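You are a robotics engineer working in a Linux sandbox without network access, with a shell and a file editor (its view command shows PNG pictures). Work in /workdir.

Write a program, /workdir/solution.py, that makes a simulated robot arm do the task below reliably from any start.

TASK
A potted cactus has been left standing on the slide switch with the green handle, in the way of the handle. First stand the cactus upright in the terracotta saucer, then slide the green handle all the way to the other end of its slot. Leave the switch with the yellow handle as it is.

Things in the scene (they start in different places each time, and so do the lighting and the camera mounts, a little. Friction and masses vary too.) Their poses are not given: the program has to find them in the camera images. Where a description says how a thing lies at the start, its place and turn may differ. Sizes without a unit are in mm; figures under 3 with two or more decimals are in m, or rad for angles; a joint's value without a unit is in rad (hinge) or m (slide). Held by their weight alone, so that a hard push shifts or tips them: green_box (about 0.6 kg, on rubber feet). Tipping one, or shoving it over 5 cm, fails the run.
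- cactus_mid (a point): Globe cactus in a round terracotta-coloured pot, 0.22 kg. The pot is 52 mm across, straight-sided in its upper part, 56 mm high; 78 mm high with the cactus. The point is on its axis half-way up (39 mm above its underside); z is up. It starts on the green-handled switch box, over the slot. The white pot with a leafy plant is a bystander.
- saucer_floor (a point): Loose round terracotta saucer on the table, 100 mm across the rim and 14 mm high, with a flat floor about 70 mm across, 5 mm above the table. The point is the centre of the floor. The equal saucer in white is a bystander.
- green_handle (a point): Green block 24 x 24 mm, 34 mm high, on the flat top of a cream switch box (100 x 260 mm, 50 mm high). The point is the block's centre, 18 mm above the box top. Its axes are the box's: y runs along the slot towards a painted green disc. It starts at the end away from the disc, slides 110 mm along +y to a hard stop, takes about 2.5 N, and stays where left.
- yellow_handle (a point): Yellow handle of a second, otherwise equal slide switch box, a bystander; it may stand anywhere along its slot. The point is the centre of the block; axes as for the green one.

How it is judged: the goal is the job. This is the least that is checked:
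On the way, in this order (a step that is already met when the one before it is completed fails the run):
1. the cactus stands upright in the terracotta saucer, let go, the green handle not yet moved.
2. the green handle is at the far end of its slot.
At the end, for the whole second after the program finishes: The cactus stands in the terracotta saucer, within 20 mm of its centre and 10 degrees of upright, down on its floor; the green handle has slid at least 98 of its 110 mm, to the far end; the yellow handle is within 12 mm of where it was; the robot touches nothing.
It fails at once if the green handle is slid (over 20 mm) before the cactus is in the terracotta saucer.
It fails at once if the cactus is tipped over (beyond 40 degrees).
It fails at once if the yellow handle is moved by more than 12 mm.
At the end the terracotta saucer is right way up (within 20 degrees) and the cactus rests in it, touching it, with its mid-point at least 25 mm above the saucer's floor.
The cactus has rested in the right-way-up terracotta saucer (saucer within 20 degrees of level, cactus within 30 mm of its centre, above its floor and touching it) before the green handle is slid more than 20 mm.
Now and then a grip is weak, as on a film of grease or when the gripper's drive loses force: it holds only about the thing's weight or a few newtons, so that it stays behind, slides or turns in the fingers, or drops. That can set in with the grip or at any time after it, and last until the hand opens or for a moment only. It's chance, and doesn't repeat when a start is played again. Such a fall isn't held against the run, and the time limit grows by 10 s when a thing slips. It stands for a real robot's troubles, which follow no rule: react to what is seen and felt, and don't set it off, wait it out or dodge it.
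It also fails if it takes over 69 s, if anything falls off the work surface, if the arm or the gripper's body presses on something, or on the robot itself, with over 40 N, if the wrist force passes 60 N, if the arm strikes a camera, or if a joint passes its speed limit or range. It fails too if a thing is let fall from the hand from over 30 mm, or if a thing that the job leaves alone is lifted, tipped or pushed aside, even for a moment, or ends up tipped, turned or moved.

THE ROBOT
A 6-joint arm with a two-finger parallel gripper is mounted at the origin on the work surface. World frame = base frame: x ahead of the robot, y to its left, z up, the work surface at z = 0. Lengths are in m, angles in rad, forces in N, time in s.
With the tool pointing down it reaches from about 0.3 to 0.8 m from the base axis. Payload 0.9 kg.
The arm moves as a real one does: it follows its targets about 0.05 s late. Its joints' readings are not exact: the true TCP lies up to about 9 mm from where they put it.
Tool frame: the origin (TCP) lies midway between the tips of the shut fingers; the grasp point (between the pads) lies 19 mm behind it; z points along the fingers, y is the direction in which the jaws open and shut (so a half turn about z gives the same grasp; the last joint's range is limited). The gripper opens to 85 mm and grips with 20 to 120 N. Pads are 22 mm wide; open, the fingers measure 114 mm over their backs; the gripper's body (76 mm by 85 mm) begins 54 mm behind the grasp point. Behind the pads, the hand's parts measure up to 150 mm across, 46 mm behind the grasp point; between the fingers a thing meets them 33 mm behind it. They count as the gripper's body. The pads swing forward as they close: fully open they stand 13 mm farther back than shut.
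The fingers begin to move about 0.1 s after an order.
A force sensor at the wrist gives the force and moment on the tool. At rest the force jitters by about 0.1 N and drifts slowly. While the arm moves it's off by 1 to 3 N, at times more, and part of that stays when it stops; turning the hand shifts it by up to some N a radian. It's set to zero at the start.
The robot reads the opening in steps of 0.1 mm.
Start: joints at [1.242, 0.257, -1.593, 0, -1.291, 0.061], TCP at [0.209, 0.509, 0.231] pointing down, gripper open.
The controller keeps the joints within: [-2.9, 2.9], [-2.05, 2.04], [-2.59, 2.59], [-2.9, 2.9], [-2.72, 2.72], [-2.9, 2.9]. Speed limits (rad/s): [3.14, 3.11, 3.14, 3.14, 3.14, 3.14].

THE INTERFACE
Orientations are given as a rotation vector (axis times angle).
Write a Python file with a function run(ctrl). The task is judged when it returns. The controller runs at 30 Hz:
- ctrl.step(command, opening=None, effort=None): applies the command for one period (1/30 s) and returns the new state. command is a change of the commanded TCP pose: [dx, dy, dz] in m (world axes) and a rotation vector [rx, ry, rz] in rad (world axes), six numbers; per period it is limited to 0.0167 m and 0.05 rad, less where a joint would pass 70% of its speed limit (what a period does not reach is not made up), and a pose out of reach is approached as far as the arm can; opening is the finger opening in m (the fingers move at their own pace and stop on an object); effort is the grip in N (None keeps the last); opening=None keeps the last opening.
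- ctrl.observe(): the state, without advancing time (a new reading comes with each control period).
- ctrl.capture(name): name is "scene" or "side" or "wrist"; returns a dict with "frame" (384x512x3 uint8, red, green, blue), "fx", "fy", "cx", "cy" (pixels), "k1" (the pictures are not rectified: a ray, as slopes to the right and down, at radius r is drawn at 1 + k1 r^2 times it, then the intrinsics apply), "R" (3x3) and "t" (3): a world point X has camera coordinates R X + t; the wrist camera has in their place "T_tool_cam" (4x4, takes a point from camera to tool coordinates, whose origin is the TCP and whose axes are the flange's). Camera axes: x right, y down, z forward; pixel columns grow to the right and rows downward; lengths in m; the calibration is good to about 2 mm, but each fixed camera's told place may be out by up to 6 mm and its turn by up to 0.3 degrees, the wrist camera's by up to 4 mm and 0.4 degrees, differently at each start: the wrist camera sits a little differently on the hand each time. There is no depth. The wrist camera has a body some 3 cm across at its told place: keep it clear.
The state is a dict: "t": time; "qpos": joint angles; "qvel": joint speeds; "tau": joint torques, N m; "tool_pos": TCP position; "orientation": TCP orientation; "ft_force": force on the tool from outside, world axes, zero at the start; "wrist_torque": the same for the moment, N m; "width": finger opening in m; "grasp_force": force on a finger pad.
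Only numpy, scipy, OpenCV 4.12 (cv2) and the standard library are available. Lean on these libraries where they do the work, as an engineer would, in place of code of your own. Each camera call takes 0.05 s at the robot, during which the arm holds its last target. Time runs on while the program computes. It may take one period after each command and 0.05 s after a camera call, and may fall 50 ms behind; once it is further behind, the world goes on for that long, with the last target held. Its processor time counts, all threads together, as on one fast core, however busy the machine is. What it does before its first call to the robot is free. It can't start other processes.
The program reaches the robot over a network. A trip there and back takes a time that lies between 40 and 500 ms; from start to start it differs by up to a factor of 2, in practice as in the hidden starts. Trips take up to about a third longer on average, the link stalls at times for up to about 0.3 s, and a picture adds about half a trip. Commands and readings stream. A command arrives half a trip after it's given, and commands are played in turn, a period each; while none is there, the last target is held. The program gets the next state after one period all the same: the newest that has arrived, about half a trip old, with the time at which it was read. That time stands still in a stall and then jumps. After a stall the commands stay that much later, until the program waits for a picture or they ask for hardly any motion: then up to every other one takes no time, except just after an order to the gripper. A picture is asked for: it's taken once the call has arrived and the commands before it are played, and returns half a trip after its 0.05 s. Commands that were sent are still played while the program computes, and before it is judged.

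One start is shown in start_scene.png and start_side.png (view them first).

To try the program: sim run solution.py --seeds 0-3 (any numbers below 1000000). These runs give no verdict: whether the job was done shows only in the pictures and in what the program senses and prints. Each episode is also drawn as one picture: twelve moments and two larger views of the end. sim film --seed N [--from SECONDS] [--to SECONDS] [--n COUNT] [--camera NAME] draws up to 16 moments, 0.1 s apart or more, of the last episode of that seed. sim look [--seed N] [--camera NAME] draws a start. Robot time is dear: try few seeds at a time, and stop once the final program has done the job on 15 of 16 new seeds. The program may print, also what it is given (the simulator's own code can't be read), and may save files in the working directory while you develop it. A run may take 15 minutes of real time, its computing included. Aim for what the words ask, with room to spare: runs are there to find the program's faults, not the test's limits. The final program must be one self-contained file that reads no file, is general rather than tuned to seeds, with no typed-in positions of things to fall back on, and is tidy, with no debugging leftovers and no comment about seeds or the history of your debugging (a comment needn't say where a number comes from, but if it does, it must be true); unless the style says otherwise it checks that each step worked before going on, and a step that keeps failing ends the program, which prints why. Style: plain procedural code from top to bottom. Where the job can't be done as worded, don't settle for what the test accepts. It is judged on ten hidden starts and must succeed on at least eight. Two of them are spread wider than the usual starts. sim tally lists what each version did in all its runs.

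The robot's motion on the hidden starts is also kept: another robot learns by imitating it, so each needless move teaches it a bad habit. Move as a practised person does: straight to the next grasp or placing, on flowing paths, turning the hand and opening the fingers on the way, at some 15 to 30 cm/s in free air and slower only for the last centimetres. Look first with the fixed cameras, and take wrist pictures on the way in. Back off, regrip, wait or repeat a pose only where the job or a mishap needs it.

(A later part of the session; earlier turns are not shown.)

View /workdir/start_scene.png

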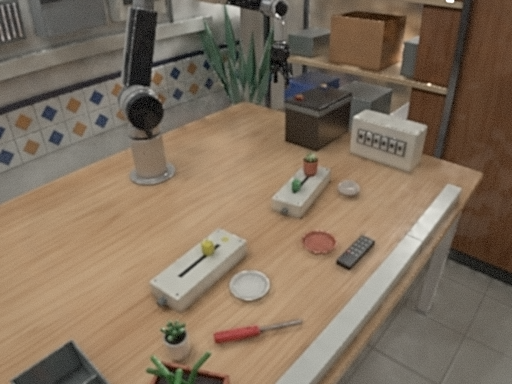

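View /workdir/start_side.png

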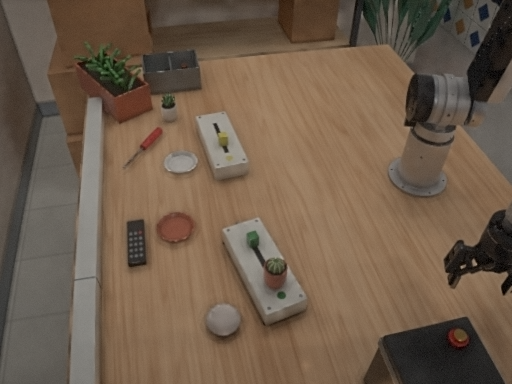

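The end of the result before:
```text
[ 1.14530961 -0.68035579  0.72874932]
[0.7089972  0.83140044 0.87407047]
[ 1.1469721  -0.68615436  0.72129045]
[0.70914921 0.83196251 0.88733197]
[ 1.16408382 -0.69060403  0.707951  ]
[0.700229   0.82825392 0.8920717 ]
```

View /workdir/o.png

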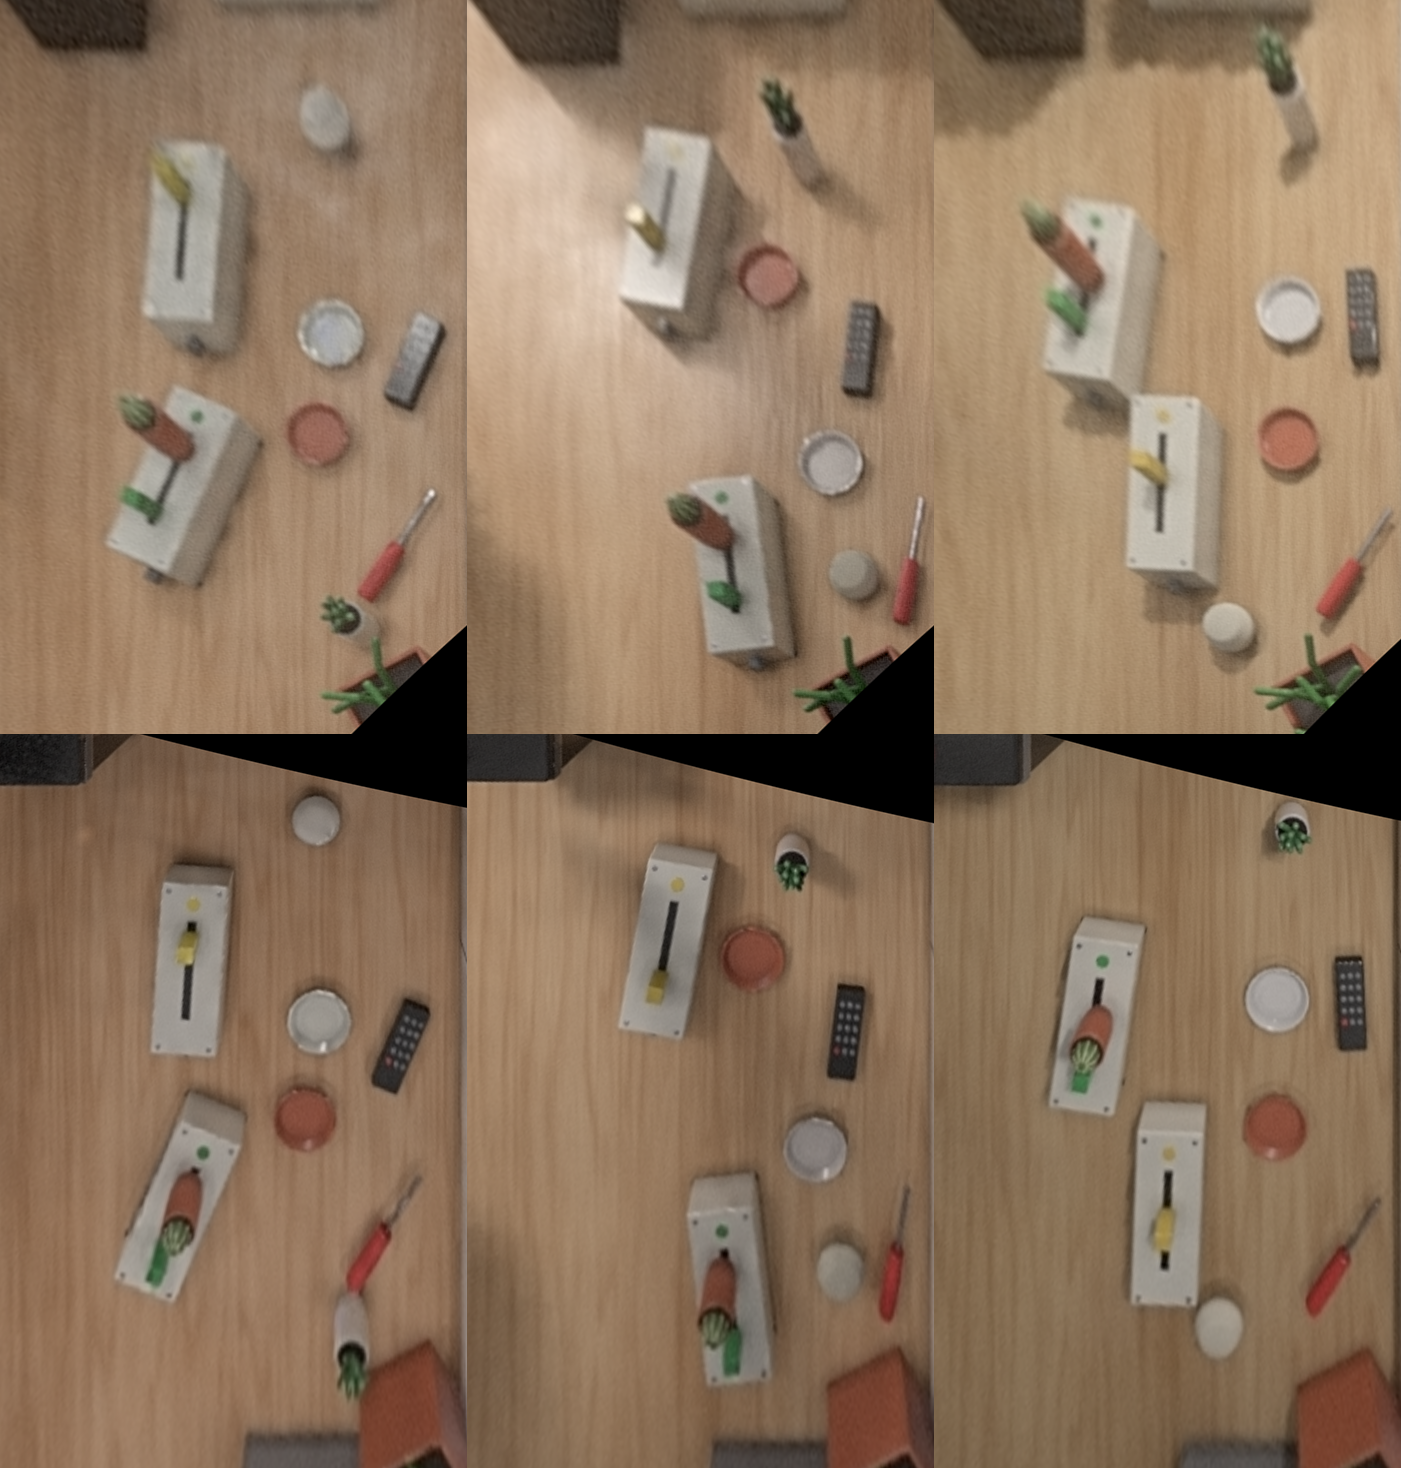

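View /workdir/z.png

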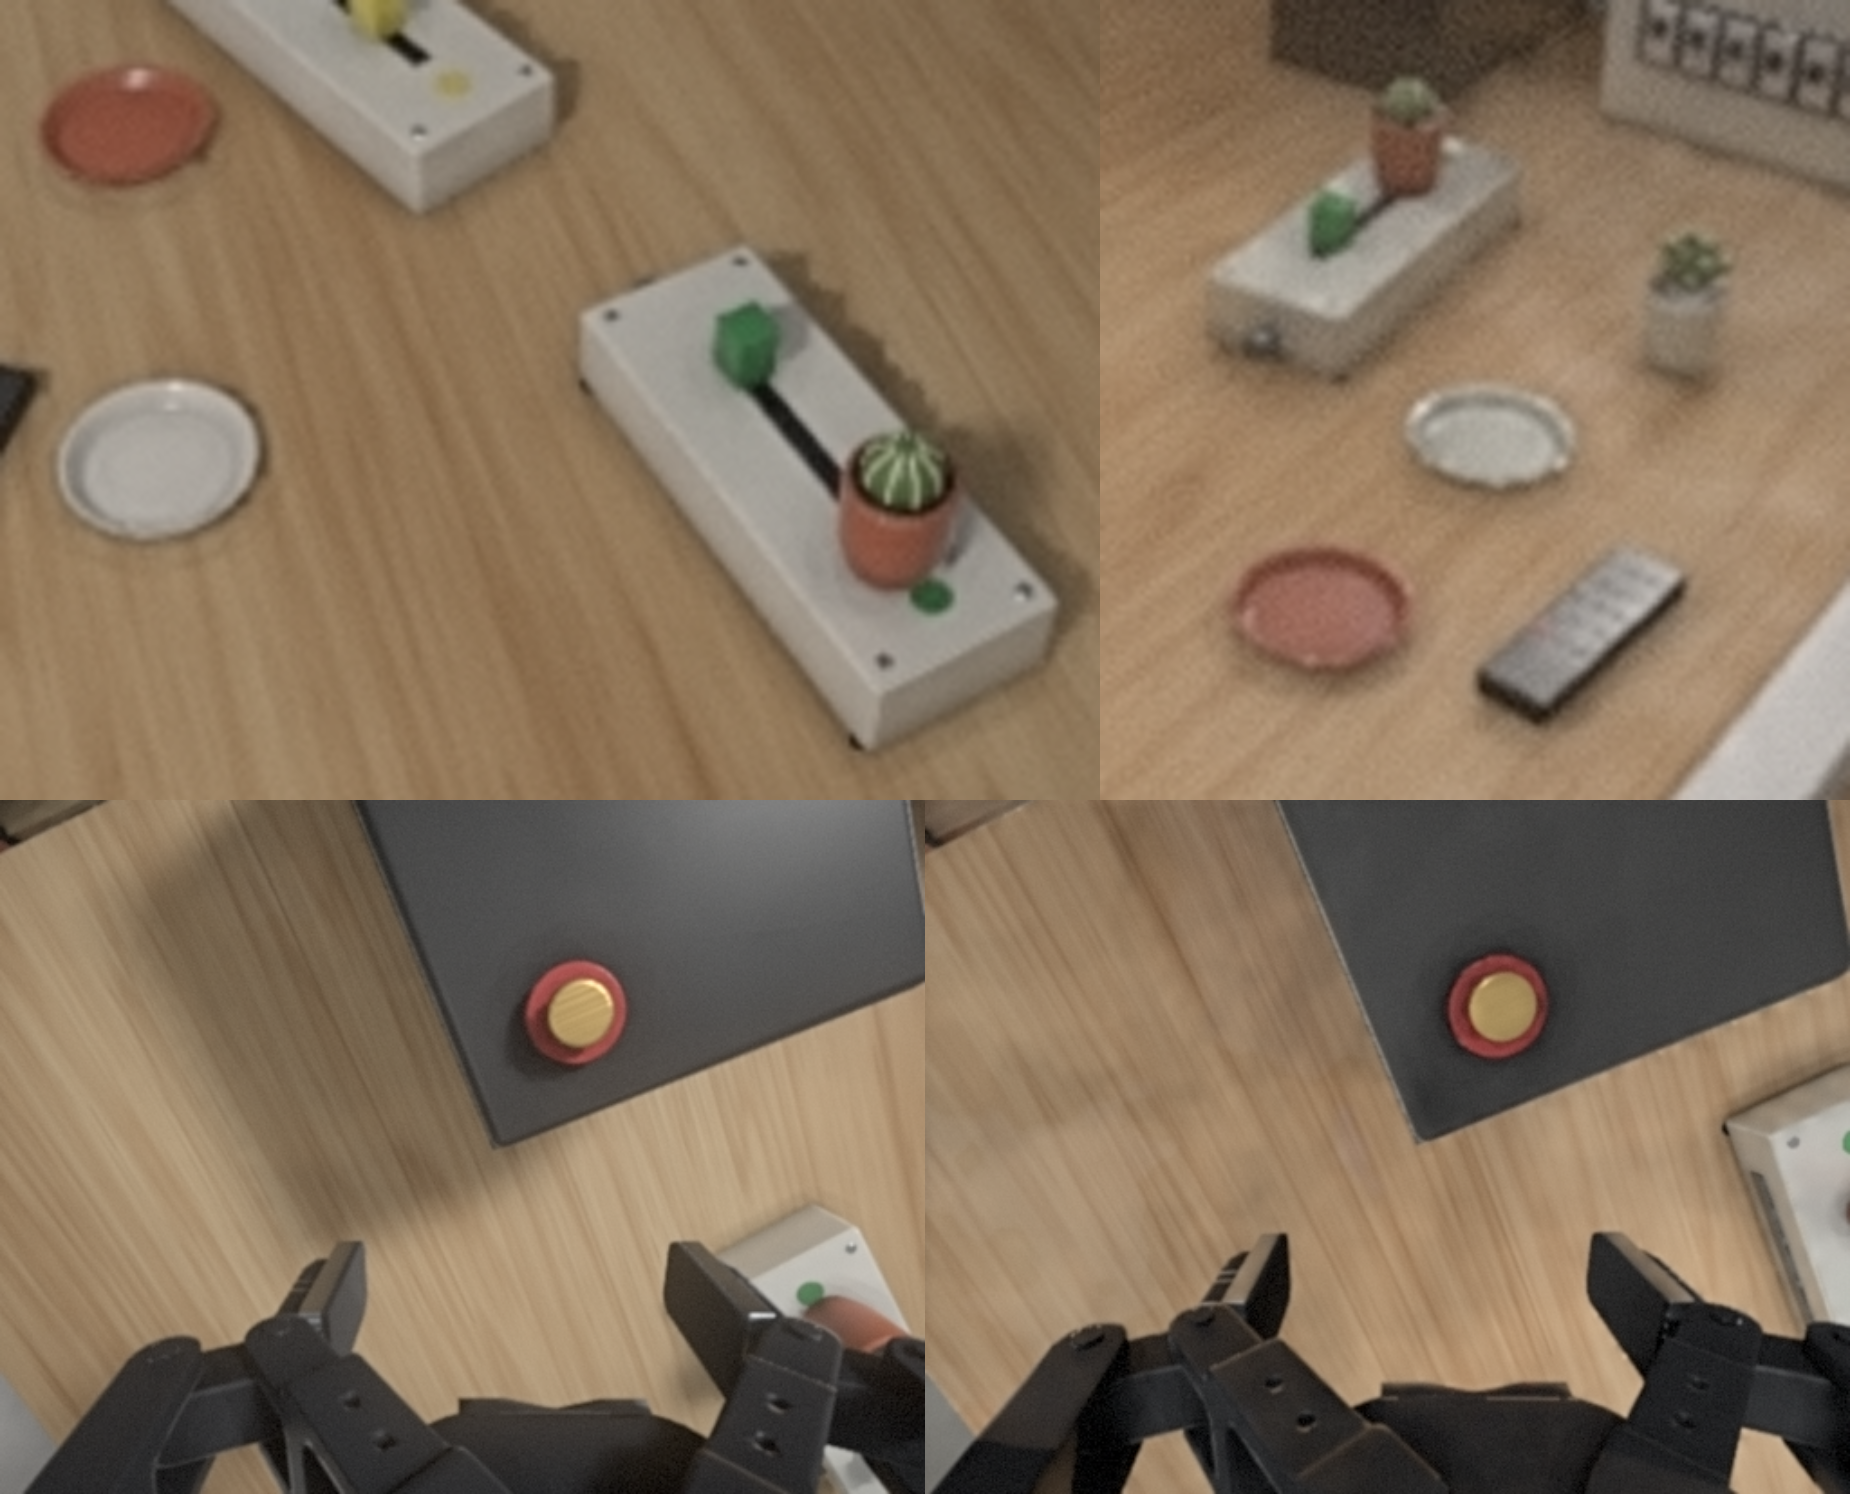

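```bash
cd /workdir; cat > z.py <<'E'
import pickle,cv2,numpy as np,sys
rows=[]
for j,n in ((6,'scene'),(7,'scene'),(17,'side'),(18,'side'),(0,'side')):
    d=pickle.load(open(f'd/g{j}.pkl','rb'))
    f=cv2.GaussianBlur(d[n]['frame'].astype(np.float32),(0,0),.8); r,g,b=cv2.split(f); s=r+g+b+30
    red=(r-2*g+b)/s; gr=(g-r)/s; sat=(f.max(2)-f.min(2))/(f.max(2)+10)
    cm=lambda a,lo,hi:cv2.applyColorMap(np.clip((a-lo)/(hi-lo)*255,0,255).astype(np.uint8),cv2.COLORMAP_JET)
    rows.append(np.hstack([d[n]['frame'][...,::-1],cm(red,0,.25),cm(gr,0,.3),cm(sat,0,.5)]))
cv2.imwrite('z.png',np.vstack(rows))
E
python3 z.py
```

View /workdir/z.png

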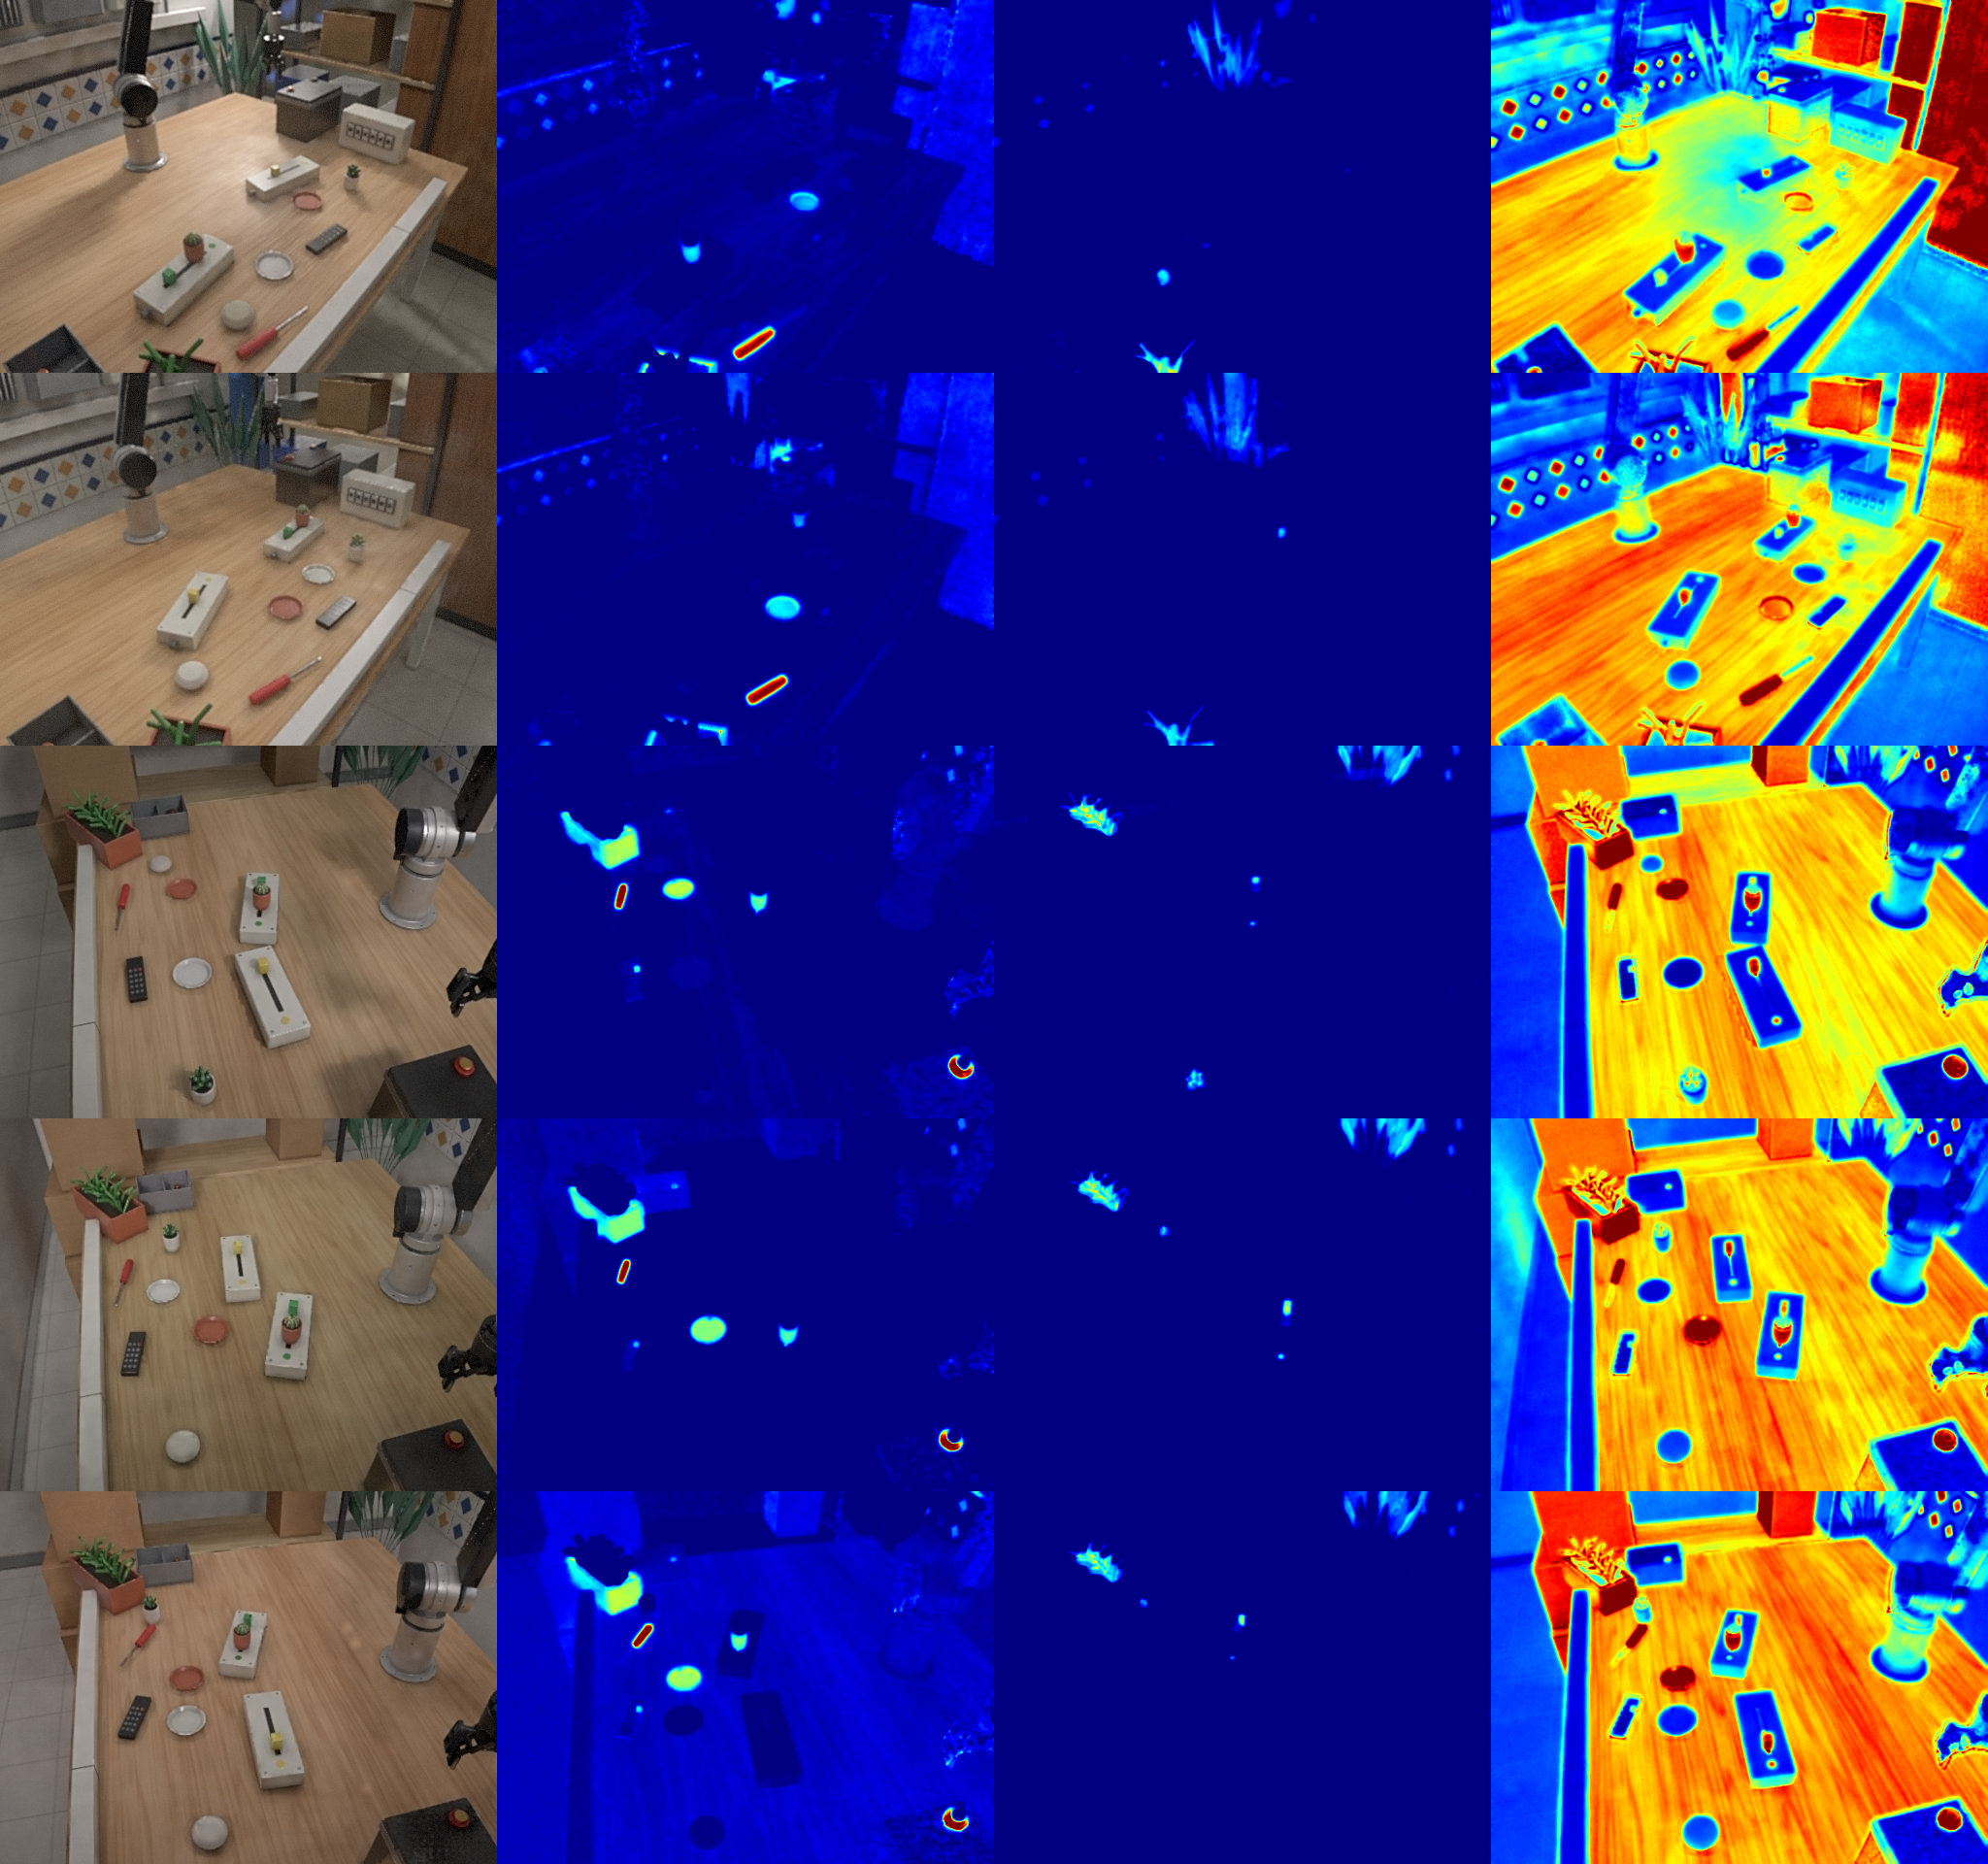

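```bash
cd /workdir; cat > base.py <<'E'
import cv2
import numpy as np
from scipy.ndimage import maximum_filter
from scipy.optimize import least_squares
from scipy.spatial.transform import Rotation

DT = 1 / 30
BOX_TOP = 0.050
DISC_AHEAD = 0.150
CELL = 0.004
GRID = np.stack(np.meshgrid(np.arange(0.1, 0.9, CELL), np.arange(-0.64, 0.64, CELL), indexing="ij"), -1)

def unit(heading):
    return np.stack([np.cos(heading), np.sin(heading)], -1)

def at(xy, z):
    xy = np.asarray(xy)
    return np.concatenate([xy, np.full(xy.shape[:-1] + (1,), z)], -1)

def add_colours(view):
    r, g, b = cv2.split(cv2.GaussianBlur(view["frame"].astype(np.float32), (0, 0), 0.8))
    total = r + g + b + 30
    red = (r - 2 * g + b) / total
    view["red"] = red - np.median(red[::4, ::4])
    view["green"] = (g - r) / total
    view["pale"] = ((r - b < 0.22 * r) & (total > 200)).astype(np.float32)
    return view

def project(view, points):
    cam = points @ view["R"].T + view["t"]
    slope = cam[..., :2] / cam[..., 2:]
    slope = slope * (1 + view["k1"] * np.minimum((slope ** 2).sum(-1, keepdims=True), 2))
    return slope * [view["fx"], view["fy"]] + [view["cx"], view["cy"]]

def sample(view, colour, points):
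    uv = project(view, points).astype(np.float32)
    return cv2.remap(view[colour], uv, None, cv2.INTER_LINEAR)

def plan(view, colour, z, full):
    return np.clip(sample(view, colour, at(GRID, z)) / full, 0, 1)

def lookup(image, xy):
    ij = ((xy - GRID[0, 0]) / CELL).astype(np.float32)
    return cv2.remap(image, np.ascontiguousarray(ij[..., ::-1]), None, cv2.INTER_LINEAR)

def blur(image, size):
    return cv2.GaussianBlur(image, (0, 0), size / CELL)

def find_switch(views):
    green = [blur(plan(v, "green", BOX_TOP + 0.020, 0.10), 0.006) for v in views]
    handles = green[0] * green[1] + 0.1 * (green[0] + green[1])
    discs = blur(sum(np.clip(sample(v, "green", at(GRID, BOX_TOP)) / 0.08 + 0.2, 0, 1) for v in views), 0.008)
    pots = np.prod([blur(plan(v, "red", BOX_TOP + 0.028, 0.07), 0.008) for v in views], axis=0)
    pale = np.mean([plan(v, "pale", BOX_TOP, 1) for v in views], axis=0)
    headings = np.radians(np.arange(0, 360, 1.0))
    ahead, left = unit(headings)[:, None], unit(headings + np.pi / 2)[:, None]
    along = np.arange(-0.06, 0.18, 0.01)[:, None]
    peaks = (handles == maximum_filter(handles, 7)) & (handles > 0.03)
    best = (0, None, None)
    for handle, score in zip(GRID[peaks], handles[peaks]):
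        top = sum(lookup(pale, handle + along * ahead + side * left).mean(1) for side in (-0.035, 0.035)) / 2
        score = (score * top ** 2 * lookup(discs, handle + DISC_AHEAD * ahead)[:, 0]
                 * (0.3 + lookup(pots, handle + along[10:] * ahead).max(1)))
        if score.max() > best[0]:
            best = (score.max(), handle, headings[score.argmax()])
    score, handle, heading = best
    near = np.linalg.norm(GRID - handle - 0.08 * unit(heading), axis=-1) < 0.08
    pots = pots * near
    return handle, heading, GRID.reshape(-1, 2)[pots.argmax()], score, pots.max()

def find_saucer(views):
    radius = np.linalg.norm(np.mgrid[-17:18, -17:18], axis=0) * CELL
    inside, around = radius < 0.046, (radius > 0.054) & (radius < 0.068)
    kernel = (inside / inside.sum() - around / around.sum()).astype(np.float32)
    score = np.mean([cv2.filter2D(plan(v, "red", 0.010, 0.06), -1, kernel) for v in views], axis=0)
    xy=GRID.reshape(-1, 2)[score.argmax()]
    return xy, score.max(), score[np.linalg.norm(GRID-xy,axis=-1)>.07].max()
E
cat > t1.py <<'E'
from base import *
import pickle,time
ims=[]
for j in range(20):
    d=pickle.load(open(f'd/g{j}.pkl','rb'));t=time.process_time()
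    vs=[add_colours(d[n]) for n in('scene','side')]
    h,th,p,s,ps=find_switch(vs); sa=find_saucer(vs)
    print(j,h.round(3),round(np.degrees(th)),p.round(3),'rel',np.round([(p-h)@unit(th),(p-h)@unit(th+np.pi/2)],3),'%.2f %.2f'%(s,ps),sa[0].round(3),'%.2f %.2f'%sa[1:],'t %.2f'%(time.process_time()-t))
    v=vs[1];im=v['frame'][...,::-1].copy()
    for P in (at(h,.068),at(h+.15*unit(th),.05),at(p,.078),at(sa[0],.01)):
        cv2.circle(im,tuple(project(v,P).round().astype(int)),2,(255,0,0),-1)
    ims.append(im[70:340,60:400])
cv2.imwrite('z.png',np.vstack([np.hstack(ims[i:i+5]) for i in range(0,20,5)]))
E
python3 t1.py
```

View /workdir/z.png

```text
0 [ 0.44 -0.22] 66 [ 0.48  -0.124] rel [0.104 0.003] 0.50 0.94 [ 0.652 -0.068] 0.81 0.52 t 0.08
1 [0.576 0.152] 93 [0.58  0.236] rel [ 0.084 -0.008] 0.76 0.93 [ 0.684 -0.02 ] 0.80 0.52 t 0.07
2 [ 0.516 -0.172] 85 [ 0.524 -0.036] rel [0.136 0.004] 0.09 0.92 [0.72  0.052] 0.74 0.53 t 0.06
3 [0.532 0.172] 111 [0.5  0.26] rel [ 0.094 -0.002] 0.61 0.90 [ 0.664 -0.008] 0.84 0.52 t 0.07
4 [ 0.552 -0.172] 69 [ 0.592 -0.056] rel [0.123 0.004] 0.25 0.89 [0.652 0.108] 0.76 0.51 t 0.06
5 [0.524 0.064] 67 [0.556 0.18 ] rel [0.119 0.016] 0.87 0.93 [ 0.624 -0.2  ] 0.85 0.40 t 0.06
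6 [ 0.6   -0.348] 97 [ 0.588 -0.256] rel [0.093 0.001] 0.74 0.93 [0.624 0.184] 0.72 0.46 t 0.05
7 [0.496 0.232] 95 [0.484 0.348] rel [0.117 0.002] 0.51 0.75 [ 0.676 -0.028] 0.79 0.47 t 0.06
8 [ 0.548 -0.1  ] 96 [0.548 0.02 ] rel [ 0.119 -0.013] 0.22 0.87 [ 0.68 -0.04] 0.73 0.44 t 0.05
9 [0.596 0.056] 105 [0.572 0.144] rel [0.091 0.   ] 0.37 0.79 [0.692 0.188] 0.77 0.43 t 0.05
10 [ 0.464 -0.328] 64 [ 0.52  -0.212] rel [0.129 0.001] 0.10 0.88 [0.648 0.204] 0.83 0.50 t 0.05
11 [ 0.336 -0.308] 54 [ 0.412 -0.208] rel [ 0.126 -0.003] 0.28 0.95 [0.68  0.224] 0.78 0.49 t 0.05
12 [0.448 0.036] 84 [0.468 0.148] rel [ 0.113 -0.008] 0.42 0.85 [ 0.576 -0.04 ] 0.72 0.44 t 0.06
13 [0.46  0.212] 87 [0.476 0.328] rel [ 0.117 -0.01 ] 0.65 0.91 [ 0.592 -0.116] 0.77 0.43 t 0.06
14 [0.428 0.056] 81 [0.444 0.136] rel [ 0.082 -0.003] 0.56 0.93 [ 0.708 -0.08 ] 0.82 0.51 t 0.06
15 [ 0.468 -0.12 ] 65 [ 0.524 -0.02 ] rel [ 0.114 -0.008] 0.70 0.95 [0.636 0.268] 0.75 0.39 t 0.07
16 [0.42  0.156] 103 [0.404 0.284] rel [ 0.128 -0.013] 0.59 0.96 [ 0.664 -0.168] 0.84 0.45 t 0.06
17 [ 0.412 -0.16 ] 71 [ 0.436 -0.076] rel [0.087 0.005] 0.73 0.98 [ 0.64  -0.268] 0.73 0.47 t 0.06
18 [0.392 0.072] 66 [0.432 0.168] rel [0.104 0.003] 0.90 0.92 [0.616 0.04 ] 0.83 0.46 t 0.06
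19 [0.4   0.216] 87 [0.4   0.344] rel [0.128 0.007] 0.43 0.77 [0.696 0.18 ] 0.76 0.48 t 0.06
```

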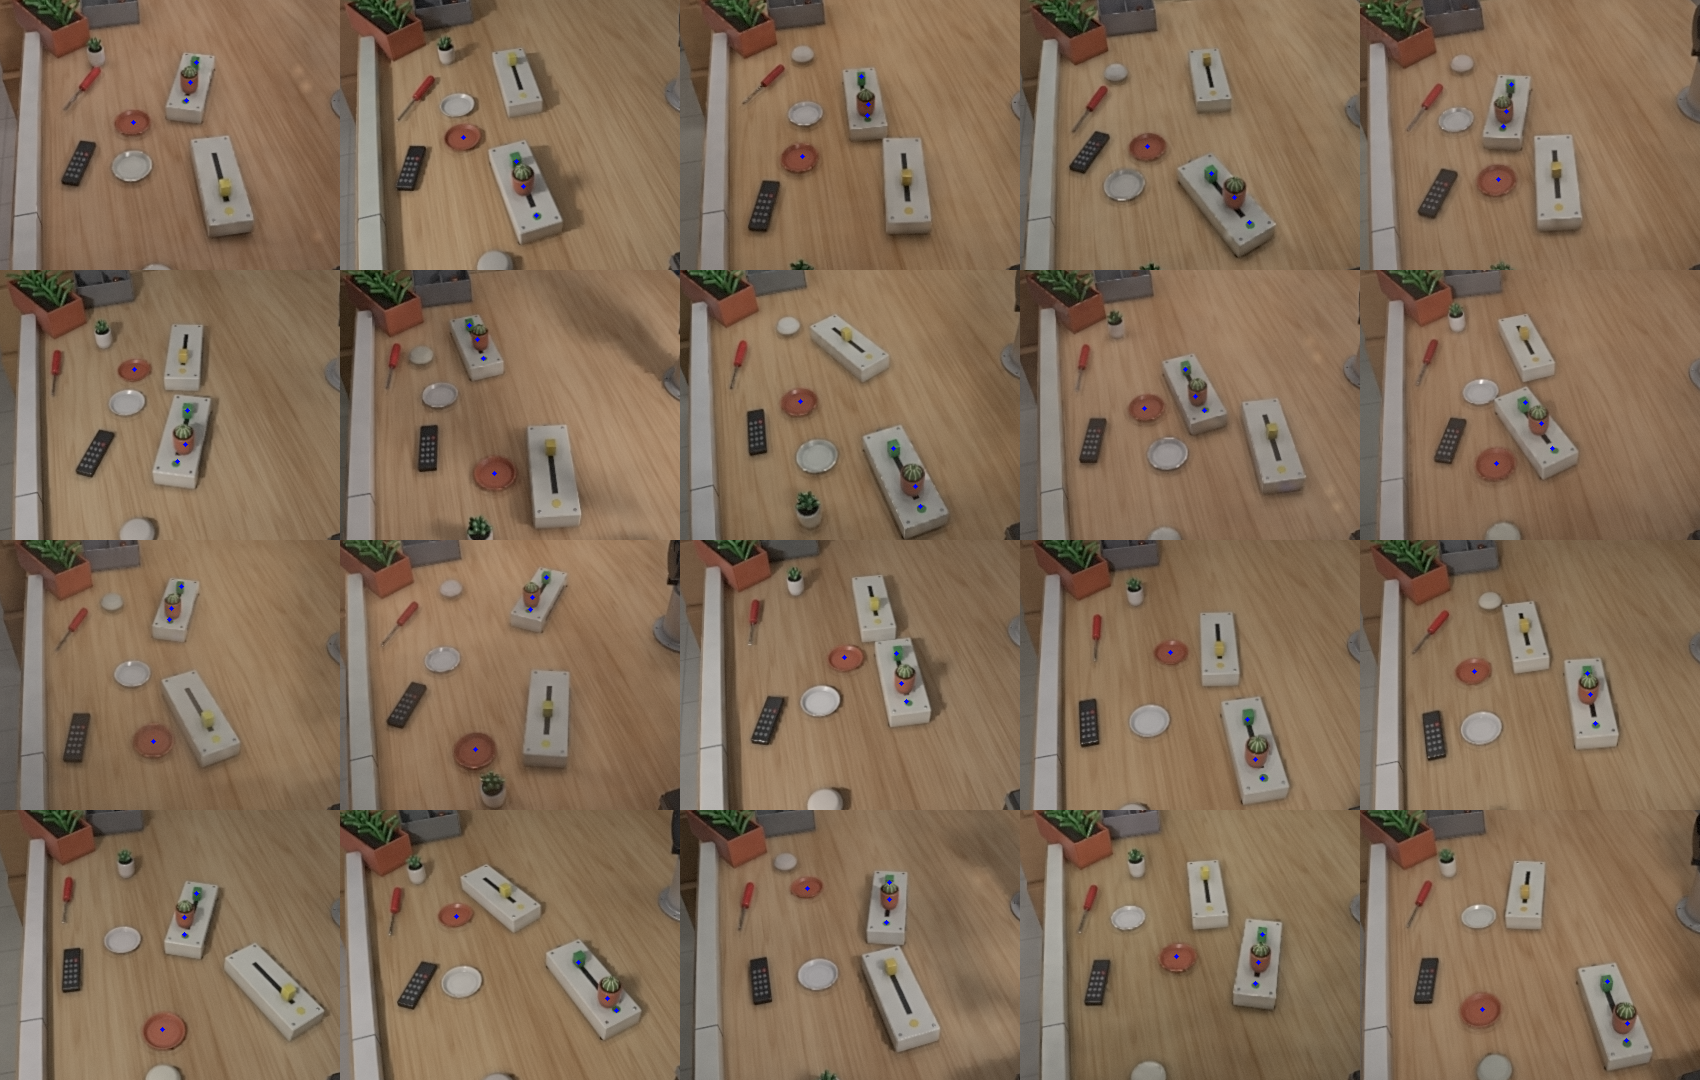

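```bash
cd /workdir; cat > motion.py <<'E'

def tool_yaw(state):
    x_axis = Rotation.from_rotvec(state["orientation"]).apply([1, 0, 0])
    return np.arctan2(x_axis[1], x_axis[0])

def move(ctrl, pose, legs, opening=None, stop=None, ramp=0.4):
    points, times = [pose.copy()], [0.0]
    for goal, speed in legs:
        change = goal - points[-1]
        times.append(times[-1] + max(np.linalg.norm(change[:3]) / speed, abs(change[3]) / 1.0, 1e-3))
        points.append(goal)
    window = np.hanning(int(ramp / DT) + 2)[1:-1]
    clock = np.arange(0, times[-1] + DT, DT)
    path = np.column_stack([np.interp(clock, times, axis) for axis in np.transpose(points)])
    steps = np.column_stack([np.convolve(axis, window / window.sum()) for axis in np.diff(path, axis=0).T])
    for step in steps:
        state = ctrl.step([*step[:3], 0, 0, step[3]], opening=opening)
        pose += step
        LOG.append((pose.copy(),state))
        if stop and stop(state):
            return True
    return False
LOG=[]
E
cat base.py motion.py > ex.py; cat >> ex.py <<'E'
import pickle
def run(ctrl):
    vs=[add_colours(ctrl.capture(n)) for n in('scene','side')]
    h,th,p,s,ps=find_switch(vs); sa=find_saucer(vs)[0]
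    s=ctrl.observe(); pose=np.r_[s['tool_pos'],tool_yaw(s)]
    pics=[]
    def shot():
        v=ctrl.capture('wrist'); s=ctrl.observe(); pics.append((v,s,pose.copy()))
        print(s['t'],(s['tool_pos']-pose[:3]).round(4),s['qpos'].round(2),s['ft_force'].round(2))
    move(ctrl,pose,[(np.r_[p,.19,th],.28)]); shot(); shot()
    move(ctrl,pose,[(np.r_[p,.15,th],.2)]); shot()
    move(ctrl,pose,[(np.r_[sa,.14,th],.2)]); shot()
    move(ctrl,pose,[(np.r_[h-.035*unit(th),.14,th],.2)],opening=0); shot()
    tag=int(vs[0]['frame'].astype(np.int64).sum())
    pickle.dump(dict(pics=pics,log=LOG,est=(h,th,p,sa)),open(f'/workdir/d/t{tag}.pkl','wb')); print('saved',tag)
E
sed -i "s#d/g{seed}#d/{sys.argv[1]}{seed}#" ren.py
sim run ex.py --seeds 1-3 | python3 ren.py e
python3 - <<'E'
import pickle,cv2,numpy as np
rows=[]
for j in (1,2,3):
    d=pickle.load(open(f'/workdir/d/e{j}.pkl','rb'))
    rows.append(np.hstack([p[0]['frame'][...,::-1] for p in d['pics'][1:]]))
cv2.imwrite('/workdir/z.png',np.vstack(rows))
for p,s in d['log'][::3]: print('%.3f'%s['t'],p.round(4),s['tool_pos'].round(4),s['ft_force'].round(2),s['width'])
E
```

View /workdir/z.png

```text
seed 1: ran (8.41 s)
  peaks (forces smoothed over 0.04 s; joint_speed as a share of its limit): {'wrist_N': 1.27, 'joint_speed': 0.24}
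  printed:
    2.6 [ 0.     -0.0004  0.0015] [ 0.44  0.46 -1.41  0.   -1.27 -1.18] [-0.05  0.37 -0.29]
    2.8083 [ 0.0003 -0.0003  0.0013] [ 0.44  0.46 -1.41  0.   -1.27 -1.18] [0.03 0.45 0.06]
    3.5833 [-0.0002  0.0001 -0.0009] [ 0.44  0.5  -1.45  0.   -1.19 -1.18] [ 0.24  0.4  -0.4 ]
    5.5667 [ 0.     -0.0009 -0.0001] [ 0.02  0.64 -1.26  0.   -1.24 -1.6 ] [0.25 0.33 0.39]
    7.0583 [0.0001 0.0013 0.001 ] [ 0.26  0.43 -1.58  0.   -1.14 -1.37] [ 0.45  0.25 -0.02]
seed 2: ran (9.42 s)
  peaks (forces smoothed over 0.04 s; joint_speed as a share of its limit): {'wrist_N': 1.3, 'joint_speed': 0.24}
  printed:
    3.175 [-0.0005 -0.0003  0.0013] [-0.01  0.23 -1.72  0.   -1.19 -1.49] [-0.02 -0.18  0.09]
    3.3583 [-0.0001 -0.0003  0.0012] [-0.01  0.23 -1.72  0.   -1.19 -1.49] [ 0.2  -0.2   0.27]
    4.175 [ 0.0001  0.0003 -0.0002] [-0.    0.27 -1.76  0.   -1.11 -1.49] [ 0.17 -0.28  0.1 ]
    5.8417 [-0.0003  0.0009 -0.001 ] [ 0.12  0.74 -1.11  0.   -1.3  -1.37] [ 0.02 -0.2   0.24]
    8.075 [-0.     -0.0004  0.0009] [-0.32  0.34 -1.69  0.   -1.11 -1.81] [ 0.05 -0.04  0.32]
seed 3: ran (8.34 s)
  peaks (forces smoothed over 0.04 s; joint_speed as a share of its limit): {'wrist_N': 1.26, 'joint_speed': 0.33}
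  printed:
    2.3 [-0.0005 -0.0005  0.0017] [ 0.54  0.32 -1.61  0.   -1.22 -1.4 ] [-0.24 -0.09 -0.24]
    2.5 [ 0.     -0.0003  0.001 ] [ 0.54  0.32 -1.61  0.   -1.22 -1.4 ] [-0.23 -0.35 -0.49]
    3.2833 [ 0.0001  0.0003 -0.0005] [ 0.54  0.36 -1.65  0.   -1.13 -1.4 ] [-0.1  -0.32 -0.09]
    5.4583 [-0.0001 -0.0006 -0.    ] [ 0.04  0.6  -1.33  0.   -1.21 -1.9 ] [-0.1  -0.22 -0.09]
    7.0 [0.0001 0.0012 0.001 ] [ 0.31  0.36 -1.66  0.   -1.11 -1.63] [-0.16 -0.25 -0.37]
seed 1 drawn, picture: /workdir/pics/film_25_1.png
seed 2 drawn, picture: /workdir/pics/film_25_2.png
seed 3 drawn, picture: /workdir/pics/film_25_3.png
3 run
0.367 [0.2089 0.5084 0.2307 1.1811] [0.2089 0.5085 0.2307] [-0.03  0.11  0.01] 0.0854
0.467 [0.2115 0.5062 0.2304 1.1879] [0.2089 0.5085 0.2307] [0.11 0.05 0.  ] 0.0854
0.567 [0.2221 0.4972 0.2289 1.2154] [0.2092 0.5083 0.2309] [-0.62  0.67  0.14] 0.0854
0.667 [0.2407 0.4813 0.2263 1.2637] [0.2153 0.5031 0.2304] [-0.83  1.26 -0.03] 0.0854
0.758 [0.2618 0.4633 0.2233 1.3185] [0.2283 0.4919 0.2286] [-1.32  0.46 -0.17] 0.0854
0.867 [0.283  0.4452 0.2204 1.3736] [0.2503 0.4733 0.2258] [ 0.8   0.98 -0.83] 0.0854
0.958 [0.3042 0.4271 0.2174 1.4286] [0.2704 0.4563 0.2233] [-0.12  0.17 -0.41] 0.0854
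1.058 [0.3254 0.4091 0.2144 1.4836] [0.2919 0.4381 0.2204] [ 0.06  0.57 -1.38] 0.0854
1.158 [0.3465 0.391  0.2115 1.5386] [0.3131 0.4201 0.2175] [ 0.28  0.56 -0.63] 0.0854
1.258 [0.3677 0.3729 0.2085 1.5936] [0.3344 0.402  0.2147] [-0.11 -0.76 -0.51] 0.0854
1.367 [0.3889 0.3548 0.2055 1.6487] [0.3575 0.3826 0.2134] [-0.67 -0.53  1.41] 0.0854
1.458 [0.4101 0.3368 0.2026 1.7037] [0.3767 0.3657 0.2112] [ 0.93 -0.13  0.11] 0.0854
1.567 [0.4312 0.3187 0.1996 1.7587] [0.3983 0.3448 0.2064] [-0.53 -1.07 -0.06] 0.0854
1.667 [0.4524 0.3006 0.1967 1.8137] [0.4194 0.3268 0.2033] [-0.83  0.07 -0.02] 0.0854
1.758 [0.4733 0.2828 0.1937 1.868 ] [0.4388 0.3104 0.2007] [ 0.11 -0.53  0.57] 0.0854
1.858 [0.4903 0.2683 0.1914 1.912 ] [0.46   0.2924 0.1978] [-0.12 -1.06  0.  ] 0.0854
1.958 [0.4985 0.2613 0.1902 1.9334] [0.48   0.2754 0.1949] [ 1.26 -1.5  -0.47] 0.0854
2.058 [0.5    0.26   0.19   1.9373] [0.4938 0.2632 0.1924] [ 0.18 -0.56 -0.2 ] 0.0854
2.567 [0.5    0.26   0.1897 1.9373] [0.5001 0.2598 0.1908] [-0.28 -0.04 -0.43] 0.0854
2.667 [0.5    0.26   0.1852 1.9373] [0.5002 0.2599 0.1906] [-0.4   0.1  -0.65] 0.0854
2.767 [0.5    0.26   0.1726 1.9373] [0.5014 0.2606 0.1897] [-0.48 -0.47 -0.01] 0.0854
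2.867 [0.5    0.26   0.1582 1.9373] [0.5029 0.2615 0.1818] [ 0.37 -0.23  0.59] 0.0854
2.958 [0.5    0.26   0.1511 1.9373] [0.5016 0.261  0.1664] [ 0.22 -0.4  -0.91] 0.0854
3.067 [0.5    0.26   0.15   1.9373] [0.5001 0.2602 0.1522] [-0.66 -0.53 -0.93] 0.0854
3.350 [0.5002 0.2597 0.15   1.9373] [0.5001 0.2603 0.1494] [-0.1  -0.24 -0.15] 0.0854
3.458 [0.5025 0.2559 0.1498 1.9373] [0.5001 0.2603 0.1495] [-0.22 -0.33 -0.26] 0.0854
3.558 [0.5093 0.2449 0.1494 1.9373] [0.5003 0.2598 0.1495] [-0.78  0.78 -0.01] 0.0854
3.650 [0.5191 0.2287 0.1488 1.9373] [0.5035 0.2535 0.1495] [-0.41  0.61  0.08] 0.0854
3.750 [0.5296 0.2117 0.1482 1.9373] [0.5121 0.2382 0.1499] [-0.75  0.46 -0.06] 0.0854
3.858 [0.54   0.1946 0.1476 1.9373] [0.5243 0.2189 0.1497] [-0.42  0.48 -0.72] 0.0854
3.958 [0.5504 0.1776 0.1469 1.9373] [0.5353 0.2016 0.149 ] [-0.1 -0.3  0.1] 0.0854
4.058 [0.5609 0.1605 0.1463 1.9373] [0.5463 0.1846 0.1483] [ 0.24 -0.86  0.45] 0.0854
4.158 [0.5713 0.1435 0.1457 1.9373] [0.5567 0.1676 0.1477] [ 0.66  0.08 -0.42] 0.0854
4.250 [0.5817 0.1264 0.145  1.9373] [0.5663 0.152  0.1471] [ 0.08 -0.3  -0.33] 0.0854
4.350 [0.5922 0.1094 0.1444 1.9373] [0.5767 0.1351 0.1465] [ 0.16 -1.49 -0.73] 0.0854
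4.450 [0.6026 0.0923 0.1437 1.9373] [0.5863 0.1193 0.146 ] [-0.81  0.12  0.32] 0.0854
4.558 [0.613  0.0753 0.1431 1.9373] [0.5978 0.1008 0.1452] [-0.34  0.44 -0.59] 0.0854
4.650 [0.6235 0.0582 0.1425 1.9373] [0.6073 0.0851 0.1446] [-0.15  0.15 -0.04] 0.0854
4.758 [0.6339 0.0412 0.1418 1.9373] [0.6187 0.0666 0.144 ] [-0.45  0.42 -0.76] 0.0854
4.858 [0.6443 0.0241 0.1412 1.9373] [0.6292 0.0494 0.1433] [-0.12  0.56 -0.92] 0.0854
4.958 [0.6543 0.0079 0.1406 1.9373] [0.6398 0.0322 0.1424] [-0.29  0.21 -0.64] 0.0854
5.058 [ 0.6612 -0.0035  0.1402  1.9373] [0.6501 0.0152 0.1417] [ 0.32 -0.42 -0.12] 0.0854
5.150 [ 0.6638 -0.0076  0.14    1.9373] [0.6583 0.0015 0.1409] [ 0.38 -0.69 -0.24] 0.0854
5.258 [ 0.664  -0.008   0.14    1.9373] [ 0.6633 -0.0075  0.1399] [ 0.55 -1.16 -0.34] 0.0854
5.550 [ 0.6633 -0.0072  0.14    1.9373] [ 0.6639 -0.0086  0.1399] [-0.03 -0.22 -0.39] 0.0854
5.658 [ 6.5890e-01 -1.7000e-03  1.4000e-01  1.9373e+00] [ 0.6639 -0.0086  0.14  ] [ 0.01 -0.39 -0.37] 0.0849
5.750 [0.6491 0.0104 0.14   1.9373] [ 0.6624 -0.0063  0.1397] [ 0.83 -0.61  0.22] 0.0732
5.850 [0.6367 0.0257 0.14   1.9373] [0.6545 0.0028 0.1388] [ 0.19 -0.77 -0.6 ] 0.059000000000000004
5.958 [0.6241 0.0412 0.14   1.9373] [0.6416 0.019  0.1396] [ 0.27 -0.24 -0.11] 0.0427
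6.050 [0.6115 0.0567 0.14   1.9373] [0.63   0.034  0.1403] [-0.48 -0.59  0.45] 0.028200000000000003
6.158 [0.5989 0.0723 0.14   1.9373] [0.6164 0.0511 0.1406] [-0.22 -0.99 -0.32] 0.011000000000000001
6.258 [0.5863 0.0878 0.14   1.9373] [0.6038 0.0666 0.1406] [-0.31  1.02 -0.16] 0.0001
6.358 [0.5737 0.1033 0.14   1.9373] [0.5912 0.0822 0.1406] [ 0.1   0.65 -0.7 ] 0.0
6.458 [0.5613 0.1187 0.14   1.9373] [0.5795 0.0969 0.1408] [ 0.54 -0.66 -0.07] 0.0
6.550 [0.5509 0.1315 0.14   1.9373] [0.5681 0.1106 0.1405] [-0.53  0.01 -0.74] 0.0
6.658 [0.5456 0.138  0.14   1.9373] [0.5552 0.1267 0.1407] [-0.49  1.29 -0.71] 0.0
6.758 [0.5446 0.1393 0.14   1.9373] [0.5471 0.1371 0.1411] [-0.17  1.19 -0.25] 0.0
```

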